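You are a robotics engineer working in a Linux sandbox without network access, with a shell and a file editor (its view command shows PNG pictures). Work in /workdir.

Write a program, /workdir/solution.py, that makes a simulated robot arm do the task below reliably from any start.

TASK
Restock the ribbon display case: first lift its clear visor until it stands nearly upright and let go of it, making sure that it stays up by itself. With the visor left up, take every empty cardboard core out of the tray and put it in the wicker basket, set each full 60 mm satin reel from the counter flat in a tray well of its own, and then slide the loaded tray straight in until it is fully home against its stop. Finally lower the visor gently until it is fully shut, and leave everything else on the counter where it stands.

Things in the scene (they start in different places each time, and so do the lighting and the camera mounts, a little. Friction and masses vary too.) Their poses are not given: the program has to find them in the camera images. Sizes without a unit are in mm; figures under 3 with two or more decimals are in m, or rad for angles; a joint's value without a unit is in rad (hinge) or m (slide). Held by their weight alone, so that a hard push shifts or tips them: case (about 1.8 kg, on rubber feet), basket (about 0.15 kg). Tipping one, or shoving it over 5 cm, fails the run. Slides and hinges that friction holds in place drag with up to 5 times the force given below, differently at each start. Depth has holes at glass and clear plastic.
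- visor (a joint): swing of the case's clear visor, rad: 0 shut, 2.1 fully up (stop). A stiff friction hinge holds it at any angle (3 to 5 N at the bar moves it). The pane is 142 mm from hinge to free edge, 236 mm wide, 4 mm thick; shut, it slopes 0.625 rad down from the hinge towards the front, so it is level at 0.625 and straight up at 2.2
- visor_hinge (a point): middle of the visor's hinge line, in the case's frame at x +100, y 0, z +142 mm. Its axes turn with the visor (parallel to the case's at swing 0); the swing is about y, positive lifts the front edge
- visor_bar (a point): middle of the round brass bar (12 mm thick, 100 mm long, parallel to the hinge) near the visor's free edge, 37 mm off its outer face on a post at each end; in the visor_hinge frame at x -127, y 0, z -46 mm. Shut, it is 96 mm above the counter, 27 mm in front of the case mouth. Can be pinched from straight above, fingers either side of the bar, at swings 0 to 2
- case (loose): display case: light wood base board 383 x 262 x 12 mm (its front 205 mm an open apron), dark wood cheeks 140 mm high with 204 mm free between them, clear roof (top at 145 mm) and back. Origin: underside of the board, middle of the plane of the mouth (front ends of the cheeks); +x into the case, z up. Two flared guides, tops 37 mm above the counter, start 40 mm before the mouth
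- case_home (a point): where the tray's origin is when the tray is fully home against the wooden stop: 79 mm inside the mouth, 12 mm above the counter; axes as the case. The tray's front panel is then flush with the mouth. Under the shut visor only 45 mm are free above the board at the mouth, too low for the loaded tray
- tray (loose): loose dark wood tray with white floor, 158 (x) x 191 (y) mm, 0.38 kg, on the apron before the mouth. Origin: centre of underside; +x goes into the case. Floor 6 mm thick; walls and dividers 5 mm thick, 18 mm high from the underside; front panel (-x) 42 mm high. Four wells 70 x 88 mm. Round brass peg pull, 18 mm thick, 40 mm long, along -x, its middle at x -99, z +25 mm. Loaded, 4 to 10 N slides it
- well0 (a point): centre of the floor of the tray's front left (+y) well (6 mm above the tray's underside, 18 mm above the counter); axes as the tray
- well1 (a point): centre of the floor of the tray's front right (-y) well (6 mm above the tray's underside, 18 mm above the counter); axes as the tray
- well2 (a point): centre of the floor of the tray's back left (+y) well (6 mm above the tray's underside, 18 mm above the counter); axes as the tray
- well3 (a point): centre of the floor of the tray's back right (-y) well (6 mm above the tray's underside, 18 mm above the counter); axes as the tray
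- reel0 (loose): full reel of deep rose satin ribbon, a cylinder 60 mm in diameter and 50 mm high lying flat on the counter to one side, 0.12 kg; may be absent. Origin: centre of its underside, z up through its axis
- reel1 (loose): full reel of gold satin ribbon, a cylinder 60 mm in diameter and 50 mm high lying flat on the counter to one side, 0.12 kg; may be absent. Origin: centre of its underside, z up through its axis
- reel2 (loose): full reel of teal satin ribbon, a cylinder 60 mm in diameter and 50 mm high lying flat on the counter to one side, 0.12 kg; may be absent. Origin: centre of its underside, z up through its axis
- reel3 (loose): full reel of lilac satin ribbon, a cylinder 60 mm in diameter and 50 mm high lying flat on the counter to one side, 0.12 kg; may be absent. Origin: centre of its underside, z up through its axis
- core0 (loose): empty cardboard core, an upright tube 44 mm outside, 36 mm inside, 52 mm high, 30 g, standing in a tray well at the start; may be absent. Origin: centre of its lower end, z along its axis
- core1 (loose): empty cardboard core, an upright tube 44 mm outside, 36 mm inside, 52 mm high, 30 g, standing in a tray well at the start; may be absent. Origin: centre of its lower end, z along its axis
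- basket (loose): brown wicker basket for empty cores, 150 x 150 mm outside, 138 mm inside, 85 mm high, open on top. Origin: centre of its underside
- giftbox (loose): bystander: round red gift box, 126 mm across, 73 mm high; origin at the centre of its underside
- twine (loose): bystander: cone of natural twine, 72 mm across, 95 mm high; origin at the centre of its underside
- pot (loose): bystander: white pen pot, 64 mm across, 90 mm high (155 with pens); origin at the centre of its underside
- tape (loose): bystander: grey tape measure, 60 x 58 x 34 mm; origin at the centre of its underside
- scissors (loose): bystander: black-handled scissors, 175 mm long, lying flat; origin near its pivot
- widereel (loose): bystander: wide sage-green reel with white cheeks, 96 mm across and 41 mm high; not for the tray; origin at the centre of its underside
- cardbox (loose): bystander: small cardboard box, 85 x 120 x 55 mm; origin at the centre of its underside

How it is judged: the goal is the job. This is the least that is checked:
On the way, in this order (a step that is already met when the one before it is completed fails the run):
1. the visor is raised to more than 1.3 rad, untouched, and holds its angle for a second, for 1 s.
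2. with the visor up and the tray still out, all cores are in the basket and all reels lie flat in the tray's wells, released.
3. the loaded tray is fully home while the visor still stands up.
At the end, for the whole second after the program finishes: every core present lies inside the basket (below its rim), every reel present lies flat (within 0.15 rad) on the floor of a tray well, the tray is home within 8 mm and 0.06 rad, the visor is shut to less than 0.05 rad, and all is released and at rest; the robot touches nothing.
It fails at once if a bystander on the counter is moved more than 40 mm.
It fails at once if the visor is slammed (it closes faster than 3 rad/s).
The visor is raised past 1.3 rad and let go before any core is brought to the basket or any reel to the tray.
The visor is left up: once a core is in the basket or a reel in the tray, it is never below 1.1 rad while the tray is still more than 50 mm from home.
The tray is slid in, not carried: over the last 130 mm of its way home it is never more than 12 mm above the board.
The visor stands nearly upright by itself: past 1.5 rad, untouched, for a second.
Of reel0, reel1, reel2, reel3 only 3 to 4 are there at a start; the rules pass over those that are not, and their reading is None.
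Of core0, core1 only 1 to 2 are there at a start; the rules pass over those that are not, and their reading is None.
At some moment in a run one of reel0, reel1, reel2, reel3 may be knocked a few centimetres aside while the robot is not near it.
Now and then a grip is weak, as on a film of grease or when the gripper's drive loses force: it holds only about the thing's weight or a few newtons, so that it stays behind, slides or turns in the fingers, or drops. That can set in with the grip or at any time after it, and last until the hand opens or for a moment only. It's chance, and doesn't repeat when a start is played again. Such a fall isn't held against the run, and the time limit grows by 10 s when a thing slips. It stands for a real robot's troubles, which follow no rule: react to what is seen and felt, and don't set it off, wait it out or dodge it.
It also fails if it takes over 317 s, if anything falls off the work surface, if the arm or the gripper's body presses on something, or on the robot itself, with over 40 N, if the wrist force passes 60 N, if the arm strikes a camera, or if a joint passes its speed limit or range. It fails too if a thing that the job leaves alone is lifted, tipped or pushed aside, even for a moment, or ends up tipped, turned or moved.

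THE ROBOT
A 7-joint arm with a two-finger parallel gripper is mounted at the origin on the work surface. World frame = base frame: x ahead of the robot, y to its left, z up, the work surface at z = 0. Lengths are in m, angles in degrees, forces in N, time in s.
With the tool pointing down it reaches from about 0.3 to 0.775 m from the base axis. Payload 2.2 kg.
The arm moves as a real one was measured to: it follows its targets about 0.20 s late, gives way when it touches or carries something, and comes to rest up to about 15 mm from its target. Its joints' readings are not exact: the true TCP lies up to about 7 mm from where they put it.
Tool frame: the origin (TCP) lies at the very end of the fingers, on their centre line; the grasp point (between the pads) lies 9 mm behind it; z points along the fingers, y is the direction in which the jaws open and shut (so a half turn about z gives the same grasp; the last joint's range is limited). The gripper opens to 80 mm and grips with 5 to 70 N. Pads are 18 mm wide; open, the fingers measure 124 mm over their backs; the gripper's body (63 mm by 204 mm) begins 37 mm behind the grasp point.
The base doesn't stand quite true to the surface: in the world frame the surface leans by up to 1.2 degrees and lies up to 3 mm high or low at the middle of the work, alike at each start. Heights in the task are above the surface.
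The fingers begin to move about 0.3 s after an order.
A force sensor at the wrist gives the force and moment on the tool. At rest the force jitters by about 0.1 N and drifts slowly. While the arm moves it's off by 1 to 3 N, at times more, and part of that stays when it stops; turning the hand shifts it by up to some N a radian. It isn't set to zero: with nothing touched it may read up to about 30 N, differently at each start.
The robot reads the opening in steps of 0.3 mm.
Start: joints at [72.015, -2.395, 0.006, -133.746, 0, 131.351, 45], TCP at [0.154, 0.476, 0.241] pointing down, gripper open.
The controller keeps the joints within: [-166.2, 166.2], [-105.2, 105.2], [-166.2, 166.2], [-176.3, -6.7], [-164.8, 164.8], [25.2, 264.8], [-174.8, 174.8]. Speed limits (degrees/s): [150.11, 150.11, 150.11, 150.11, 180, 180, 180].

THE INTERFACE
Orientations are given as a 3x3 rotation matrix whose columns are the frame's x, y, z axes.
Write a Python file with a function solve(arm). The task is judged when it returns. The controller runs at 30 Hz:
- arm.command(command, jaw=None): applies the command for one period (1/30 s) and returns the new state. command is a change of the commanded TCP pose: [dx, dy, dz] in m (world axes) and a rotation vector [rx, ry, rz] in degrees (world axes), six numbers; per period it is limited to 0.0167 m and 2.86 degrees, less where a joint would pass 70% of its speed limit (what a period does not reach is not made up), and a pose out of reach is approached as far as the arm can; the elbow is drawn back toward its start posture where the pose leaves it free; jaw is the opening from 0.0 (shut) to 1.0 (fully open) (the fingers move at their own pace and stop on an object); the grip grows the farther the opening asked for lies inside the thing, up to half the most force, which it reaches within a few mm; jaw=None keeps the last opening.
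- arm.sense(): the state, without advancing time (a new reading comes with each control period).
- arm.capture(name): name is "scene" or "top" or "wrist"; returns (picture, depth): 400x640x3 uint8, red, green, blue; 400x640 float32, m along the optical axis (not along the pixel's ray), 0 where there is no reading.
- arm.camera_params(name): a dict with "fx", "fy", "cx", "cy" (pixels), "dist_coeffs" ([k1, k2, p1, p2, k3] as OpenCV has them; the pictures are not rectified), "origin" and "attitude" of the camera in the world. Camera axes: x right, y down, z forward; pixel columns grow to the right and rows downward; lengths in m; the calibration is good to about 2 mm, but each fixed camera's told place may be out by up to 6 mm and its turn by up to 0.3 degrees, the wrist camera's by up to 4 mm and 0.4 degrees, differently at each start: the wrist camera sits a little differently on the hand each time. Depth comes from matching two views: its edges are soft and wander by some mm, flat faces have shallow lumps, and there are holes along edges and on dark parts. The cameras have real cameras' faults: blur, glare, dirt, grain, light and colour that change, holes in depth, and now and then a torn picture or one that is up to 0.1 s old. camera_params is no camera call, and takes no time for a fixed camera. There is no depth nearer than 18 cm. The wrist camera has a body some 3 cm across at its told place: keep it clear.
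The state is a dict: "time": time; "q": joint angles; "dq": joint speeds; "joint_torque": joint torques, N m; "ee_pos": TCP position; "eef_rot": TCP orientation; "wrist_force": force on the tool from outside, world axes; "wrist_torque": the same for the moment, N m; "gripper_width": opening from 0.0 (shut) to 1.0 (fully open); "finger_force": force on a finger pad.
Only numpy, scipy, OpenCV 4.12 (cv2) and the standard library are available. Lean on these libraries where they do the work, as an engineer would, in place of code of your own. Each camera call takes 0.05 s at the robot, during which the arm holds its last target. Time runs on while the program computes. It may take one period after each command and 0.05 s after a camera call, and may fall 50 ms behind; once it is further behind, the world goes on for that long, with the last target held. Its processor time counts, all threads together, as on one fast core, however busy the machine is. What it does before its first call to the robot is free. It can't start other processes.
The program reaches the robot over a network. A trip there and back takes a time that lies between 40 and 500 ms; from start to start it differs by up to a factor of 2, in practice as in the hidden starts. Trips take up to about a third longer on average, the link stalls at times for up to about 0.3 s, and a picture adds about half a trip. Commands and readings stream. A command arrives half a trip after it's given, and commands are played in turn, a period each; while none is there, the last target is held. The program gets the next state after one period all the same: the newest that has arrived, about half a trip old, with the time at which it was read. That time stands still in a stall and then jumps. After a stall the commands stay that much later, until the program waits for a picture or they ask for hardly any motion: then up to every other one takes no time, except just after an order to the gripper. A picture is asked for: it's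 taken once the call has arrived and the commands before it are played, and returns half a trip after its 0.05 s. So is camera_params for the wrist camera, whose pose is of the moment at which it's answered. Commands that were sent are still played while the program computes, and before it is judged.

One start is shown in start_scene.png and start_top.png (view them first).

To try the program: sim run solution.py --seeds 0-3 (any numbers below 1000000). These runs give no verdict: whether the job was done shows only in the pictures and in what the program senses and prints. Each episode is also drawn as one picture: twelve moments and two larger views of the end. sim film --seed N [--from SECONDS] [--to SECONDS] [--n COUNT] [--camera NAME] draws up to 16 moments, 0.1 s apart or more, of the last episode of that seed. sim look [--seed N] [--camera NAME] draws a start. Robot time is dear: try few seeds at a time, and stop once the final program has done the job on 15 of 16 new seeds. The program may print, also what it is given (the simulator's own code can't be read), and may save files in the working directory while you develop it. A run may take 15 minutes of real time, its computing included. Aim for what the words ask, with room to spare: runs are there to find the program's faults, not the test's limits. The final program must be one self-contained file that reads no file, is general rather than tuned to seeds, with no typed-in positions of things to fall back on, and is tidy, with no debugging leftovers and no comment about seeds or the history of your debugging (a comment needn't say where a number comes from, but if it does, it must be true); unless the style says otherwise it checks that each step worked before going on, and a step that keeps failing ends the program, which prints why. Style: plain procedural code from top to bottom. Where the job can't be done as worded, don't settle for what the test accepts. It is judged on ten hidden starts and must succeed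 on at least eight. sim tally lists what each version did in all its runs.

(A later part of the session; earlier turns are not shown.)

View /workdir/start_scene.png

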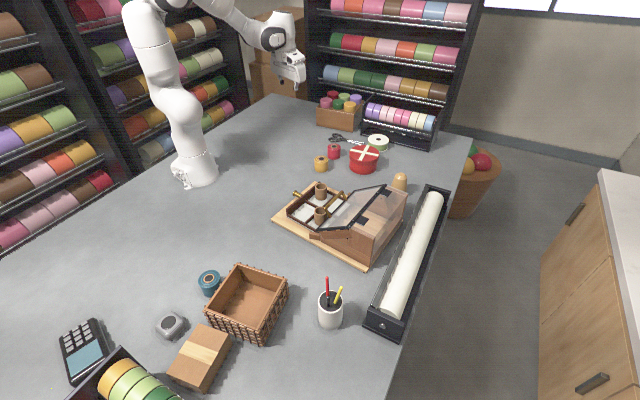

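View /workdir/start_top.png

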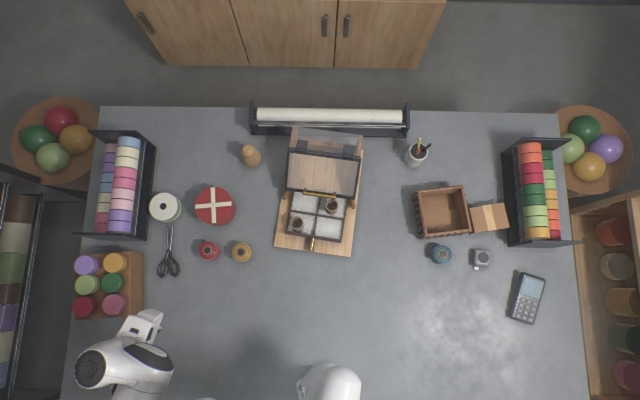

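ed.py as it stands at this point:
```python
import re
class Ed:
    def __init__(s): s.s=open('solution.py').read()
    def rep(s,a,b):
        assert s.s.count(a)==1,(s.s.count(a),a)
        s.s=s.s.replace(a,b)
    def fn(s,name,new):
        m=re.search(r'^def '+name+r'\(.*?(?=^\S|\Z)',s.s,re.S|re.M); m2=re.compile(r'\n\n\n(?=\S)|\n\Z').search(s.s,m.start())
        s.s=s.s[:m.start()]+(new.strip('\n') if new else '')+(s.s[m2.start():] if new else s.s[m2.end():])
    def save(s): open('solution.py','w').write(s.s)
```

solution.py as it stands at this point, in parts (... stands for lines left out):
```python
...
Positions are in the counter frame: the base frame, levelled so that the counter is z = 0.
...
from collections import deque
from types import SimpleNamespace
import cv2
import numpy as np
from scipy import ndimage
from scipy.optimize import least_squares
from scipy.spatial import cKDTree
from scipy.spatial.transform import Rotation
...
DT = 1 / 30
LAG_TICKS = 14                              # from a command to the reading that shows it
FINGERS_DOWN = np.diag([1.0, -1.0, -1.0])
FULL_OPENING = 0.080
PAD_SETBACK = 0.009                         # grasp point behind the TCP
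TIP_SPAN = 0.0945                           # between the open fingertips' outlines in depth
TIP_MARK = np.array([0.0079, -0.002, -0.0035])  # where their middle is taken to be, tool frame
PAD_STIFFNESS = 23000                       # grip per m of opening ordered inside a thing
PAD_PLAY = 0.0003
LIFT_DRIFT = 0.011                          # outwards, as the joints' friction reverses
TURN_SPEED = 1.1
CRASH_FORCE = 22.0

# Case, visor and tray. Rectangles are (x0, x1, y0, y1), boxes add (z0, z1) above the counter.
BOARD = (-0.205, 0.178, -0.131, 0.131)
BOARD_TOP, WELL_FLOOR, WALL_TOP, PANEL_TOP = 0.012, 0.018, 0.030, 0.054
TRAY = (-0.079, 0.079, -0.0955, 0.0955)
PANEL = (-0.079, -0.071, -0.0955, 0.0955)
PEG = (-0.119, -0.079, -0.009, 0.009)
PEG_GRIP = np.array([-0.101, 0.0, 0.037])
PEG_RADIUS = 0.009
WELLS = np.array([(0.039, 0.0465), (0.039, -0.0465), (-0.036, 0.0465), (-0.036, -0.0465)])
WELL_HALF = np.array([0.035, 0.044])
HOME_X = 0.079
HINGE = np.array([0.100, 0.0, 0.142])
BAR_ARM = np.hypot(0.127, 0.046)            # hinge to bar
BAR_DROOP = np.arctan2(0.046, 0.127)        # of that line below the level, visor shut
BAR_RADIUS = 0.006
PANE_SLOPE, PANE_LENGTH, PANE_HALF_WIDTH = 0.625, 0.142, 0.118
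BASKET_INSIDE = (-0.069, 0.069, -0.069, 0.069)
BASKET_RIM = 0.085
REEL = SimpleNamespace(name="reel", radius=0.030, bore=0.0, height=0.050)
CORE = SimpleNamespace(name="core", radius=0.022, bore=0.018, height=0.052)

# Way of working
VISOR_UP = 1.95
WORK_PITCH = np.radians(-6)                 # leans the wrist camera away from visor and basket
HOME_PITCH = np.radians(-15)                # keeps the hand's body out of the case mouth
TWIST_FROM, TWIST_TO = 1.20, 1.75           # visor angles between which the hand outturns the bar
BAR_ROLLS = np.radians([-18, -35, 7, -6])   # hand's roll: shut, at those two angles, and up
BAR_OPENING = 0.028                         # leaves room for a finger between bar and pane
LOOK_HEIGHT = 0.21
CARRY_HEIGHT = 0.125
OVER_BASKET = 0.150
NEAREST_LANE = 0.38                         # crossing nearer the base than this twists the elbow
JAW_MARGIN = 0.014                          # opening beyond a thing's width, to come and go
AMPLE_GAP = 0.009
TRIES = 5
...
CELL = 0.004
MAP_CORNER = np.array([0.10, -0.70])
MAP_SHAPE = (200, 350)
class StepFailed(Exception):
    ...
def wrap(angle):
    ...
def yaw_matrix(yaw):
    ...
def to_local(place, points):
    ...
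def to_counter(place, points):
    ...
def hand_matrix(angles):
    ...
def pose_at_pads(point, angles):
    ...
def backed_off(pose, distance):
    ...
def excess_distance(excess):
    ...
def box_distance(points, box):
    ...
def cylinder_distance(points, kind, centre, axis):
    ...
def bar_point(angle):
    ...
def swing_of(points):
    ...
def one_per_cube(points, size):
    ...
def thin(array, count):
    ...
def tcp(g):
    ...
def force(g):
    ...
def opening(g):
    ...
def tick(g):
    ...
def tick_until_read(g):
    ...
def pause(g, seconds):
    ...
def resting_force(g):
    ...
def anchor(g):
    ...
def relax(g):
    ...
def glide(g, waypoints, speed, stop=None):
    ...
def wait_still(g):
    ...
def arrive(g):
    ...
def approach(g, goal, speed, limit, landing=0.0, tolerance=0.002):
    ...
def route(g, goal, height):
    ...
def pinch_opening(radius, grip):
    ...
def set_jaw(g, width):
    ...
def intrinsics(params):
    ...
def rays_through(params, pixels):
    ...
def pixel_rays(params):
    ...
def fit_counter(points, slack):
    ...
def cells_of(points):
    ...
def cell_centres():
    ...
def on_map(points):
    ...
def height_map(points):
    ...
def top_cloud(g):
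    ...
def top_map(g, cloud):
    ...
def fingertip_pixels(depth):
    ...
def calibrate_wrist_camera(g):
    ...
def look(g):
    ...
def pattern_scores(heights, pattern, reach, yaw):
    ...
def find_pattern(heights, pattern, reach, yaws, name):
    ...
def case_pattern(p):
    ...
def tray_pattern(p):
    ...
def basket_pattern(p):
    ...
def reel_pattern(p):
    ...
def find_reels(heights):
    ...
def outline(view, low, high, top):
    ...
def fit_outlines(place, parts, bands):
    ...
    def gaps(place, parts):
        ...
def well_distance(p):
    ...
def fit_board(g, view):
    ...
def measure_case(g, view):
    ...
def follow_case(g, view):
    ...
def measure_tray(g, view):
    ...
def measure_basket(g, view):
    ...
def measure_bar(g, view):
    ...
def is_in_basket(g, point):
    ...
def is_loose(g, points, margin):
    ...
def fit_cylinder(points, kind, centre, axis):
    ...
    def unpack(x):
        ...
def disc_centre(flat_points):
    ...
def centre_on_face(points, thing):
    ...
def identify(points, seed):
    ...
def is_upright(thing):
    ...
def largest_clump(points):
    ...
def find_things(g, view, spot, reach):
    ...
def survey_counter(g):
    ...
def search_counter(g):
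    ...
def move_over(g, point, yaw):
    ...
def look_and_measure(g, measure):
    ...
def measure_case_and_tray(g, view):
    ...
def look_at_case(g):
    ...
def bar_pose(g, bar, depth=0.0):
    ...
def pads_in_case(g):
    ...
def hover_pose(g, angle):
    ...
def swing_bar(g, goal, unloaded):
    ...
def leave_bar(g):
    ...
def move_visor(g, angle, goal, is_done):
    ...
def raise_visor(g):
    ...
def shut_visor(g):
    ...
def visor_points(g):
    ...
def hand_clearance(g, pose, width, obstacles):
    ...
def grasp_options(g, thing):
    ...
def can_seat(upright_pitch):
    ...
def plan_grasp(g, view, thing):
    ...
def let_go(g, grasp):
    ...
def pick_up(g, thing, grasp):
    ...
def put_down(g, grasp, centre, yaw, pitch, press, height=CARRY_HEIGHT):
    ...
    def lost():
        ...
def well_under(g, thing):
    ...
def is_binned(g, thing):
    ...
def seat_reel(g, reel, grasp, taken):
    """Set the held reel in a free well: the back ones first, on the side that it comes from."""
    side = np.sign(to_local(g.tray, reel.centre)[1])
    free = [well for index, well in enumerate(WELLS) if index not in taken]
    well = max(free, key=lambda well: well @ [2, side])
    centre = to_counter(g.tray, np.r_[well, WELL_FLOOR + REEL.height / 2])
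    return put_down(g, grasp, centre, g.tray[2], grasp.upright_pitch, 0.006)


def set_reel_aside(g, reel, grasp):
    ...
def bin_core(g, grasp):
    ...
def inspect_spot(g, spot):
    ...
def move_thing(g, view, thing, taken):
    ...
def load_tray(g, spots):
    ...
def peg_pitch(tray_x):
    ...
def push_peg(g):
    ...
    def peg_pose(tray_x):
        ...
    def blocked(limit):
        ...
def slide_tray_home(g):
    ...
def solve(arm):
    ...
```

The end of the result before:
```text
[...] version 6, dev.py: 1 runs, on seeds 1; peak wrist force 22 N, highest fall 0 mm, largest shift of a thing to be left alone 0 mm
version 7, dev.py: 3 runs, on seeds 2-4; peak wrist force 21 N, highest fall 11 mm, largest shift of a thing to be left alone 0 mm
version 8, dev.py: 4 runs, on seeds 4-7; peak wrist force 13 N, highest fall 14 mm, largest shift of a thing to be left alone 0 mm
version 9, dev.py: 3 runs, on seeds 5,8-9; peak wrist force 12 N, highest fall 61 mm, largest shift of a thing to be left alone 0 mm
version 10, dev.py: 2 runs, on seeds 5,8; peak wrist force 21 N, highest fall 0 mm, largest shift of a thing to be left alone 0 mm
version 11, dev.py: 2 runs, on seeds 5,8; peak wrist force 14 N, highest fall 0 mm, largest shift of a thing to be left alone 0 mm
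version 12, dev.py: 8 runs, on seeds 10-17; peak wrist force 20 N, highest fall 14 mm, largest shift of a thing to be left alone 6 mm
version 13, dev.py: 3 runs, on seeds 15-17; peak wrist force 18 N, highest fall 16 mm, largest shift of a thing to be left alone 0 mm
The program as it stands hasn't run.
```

```bash
cd /workdir && cp solution.py sol_v13.py && python3 - <<'E'
from ed import Ed
e=Ed()
e.rep("LIFT_DRIFT = 0.011 ","LIFT_DRIFT = 0.015 ")
e.rep("""    centre = to_counter(g.tray, np.r_[well, WELL_FLOOR + REEL.height / 2])""","""    centre = to_counter(g.tray, [well[0] - SEATING_DRIFT, well[1], WELL_FLOOR + REEL.height / 2])""")
e.rep("TURN_SPEED = 1.1\n","SEATING_DRIFT = 0.0012                      # towards the case, of a reel being set down\nTURN_SPEED = 1.1\n")
e.rep("TWIST_FROM, TWIST_TO = 1.20, 1.75","TWIST_FROM, TWIST_TO = 1.30, 1.85")
e.save()
E
cat solution.py wrap.txt inj1.txt > dev.py; sim run dev.py --seeds 15,17 > o.txt 2>&1; cat o.txt | cut -c1-200; cat sw.py
```

```text
seed 15: ran (32.65 s, 0.82 s of it while the program computed)
  peaks (forces smoothed over 0.04 s; joint_speed as a share of its limit): {'wrist_N': 11.67, 'joint_speed': 0.43}
  printed:
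    [   5.5]    measure_tray case [ 626.3  -20.6 -111.6] tray-in-case [-81.5  -1. ] 24 z 11.1
    [   9.1]    measure_bar [-27.4   0.   96.3] off [-0.3  0.  -0.1]
    [   9.1] visor at 0.003 rad, case at [ 0.626 -0.021 -0.112]
    [  13.2]    approach  [-0.3  0.2  1.3] 3.1s
    [  14.1]    gripped [ 1.4 -0.3  2. ] 11.3 16
    [  21.0]    swing_bar [108.8  -1.5 275.6]
    [  24.5]    approach  [ 1.7 -0.2 -1.4] 2.7s
    [  26.5]    measure_bar [106.1   0.  277.6] off [0.  0.  0.7]
    [  26.5] visor at 1.963 rad, case at [ 0.626 -0.021 -0.112]
    [  28.0]    measure_bar [106.1   0.  277.6] off [0.  0.  0.7]
    [  31.2]    measure_tray case [ 627.3  -21.2 -114.1] tray-in-case [-81.3  -0.9] 25 z 11.2
    [  31.2] done
    /workdir/data/r_0.32344.pkl
seed 17: ran (33.86 s, 1.19 s of it while the program computed)
  peaks (forces smoothed over 0.04 s; joint_speed as a share of its limit): {'wrist_N': 13.1, 'joint_speed': 0.45}
  printed:
    [   5.9]    measure_tray case [642.1 -27.6 -71.5] tray-in-case [-82.1  -2.9] 15 z 11.3
    [   9.3]    measure_bar [-27.3   0.   96.2] off [-0.2  0.  -0.1]
    [   9.3] visor at 0.002 rad, case at [ 0.642 -0.028 -0.071]
    [  13.4]    approach  [ 0.  -0.1  1.5] 3.1s
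    [  14.3]    gripped [1.6 0.1 1.4] 11.3 16
    [  21.3]    swing_bar [114.2  -1.  274.7]
    [  25.4]    approach  [ 0.1 -0.  -1.4] 3.2s
    [  27.4]    measure_bar [ 98.2   0.  277.4] off [-0.   0.   0.3]
    [  27.4] visor at 1.905 rad, case at [ 0.655 -0.029 -0.071]
    [  29.0]    measure_bar [ 98.2   0.  277.3] off [-0.   0.   0.2]
    [  32.2]    measure_tray case [656.2 -29.5 -73.4] tray-in-case [-80.9  -2.7] 18 z 11.4
    [  32.2] done
    /workdir/data/r_0.35382.pkl
seed 15 drawn, picture: /workdir/pics/film_52_15.png
seed 17 drawn, picture: /workdir/pics/film_52_17.png
2 run
import pickle,sys,numpy as np,solution as S
np.set_printoptions(precision=1,suppress=True,linewidth=200,floatmode='fixed')
for n in sys.argv[1:]:
  D=pickle.load(open(f'data/r_{n}.pkl','rb'));L=D['log']
  for nm,a,b in D['ev']:
    if nm!='swing_bar':continue
    g=[v for v in D['views'] if v['t']<a][-1]['g'];ta=[e[2] for e in D['ev'] if e[0]=='approach' and e[2]<a][-1]
    un=L[(L[:,0]>ta)][:4,10:13].mean(0);M=L[(L[:,0]>a)&(L[:,0]<b)][::int(__import__("os").environ.get("K",11))];o=[]
    for r in M:
        p=S.to_local(g['case'],r[7:10]-.009*S.hand_matrix(r[4:7])[:,2]);th=S.swing_of(p);out=(S.bar_point(th)-S.HINGE)/S.BAR_ARM;F=(r[10:13]-un)@S.yaw_matrix(g['case'][2])
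        o.append([th*10,-F@np.cross([0,1,0],out),F@out,F[1],1e3*(np.linalg.norm((p-S.HINGE)[::2])-S.BAR_ARM),r[13]*1e3,r[25]])
    print(n,round(a,1),round(b,1))
    for k,x in zip(['th10','T','N','Fy','dr','w','ff'],np.array(o).T):print(f'{k:5}',' '.join(f'{v:5.1f}' for v in x))
```

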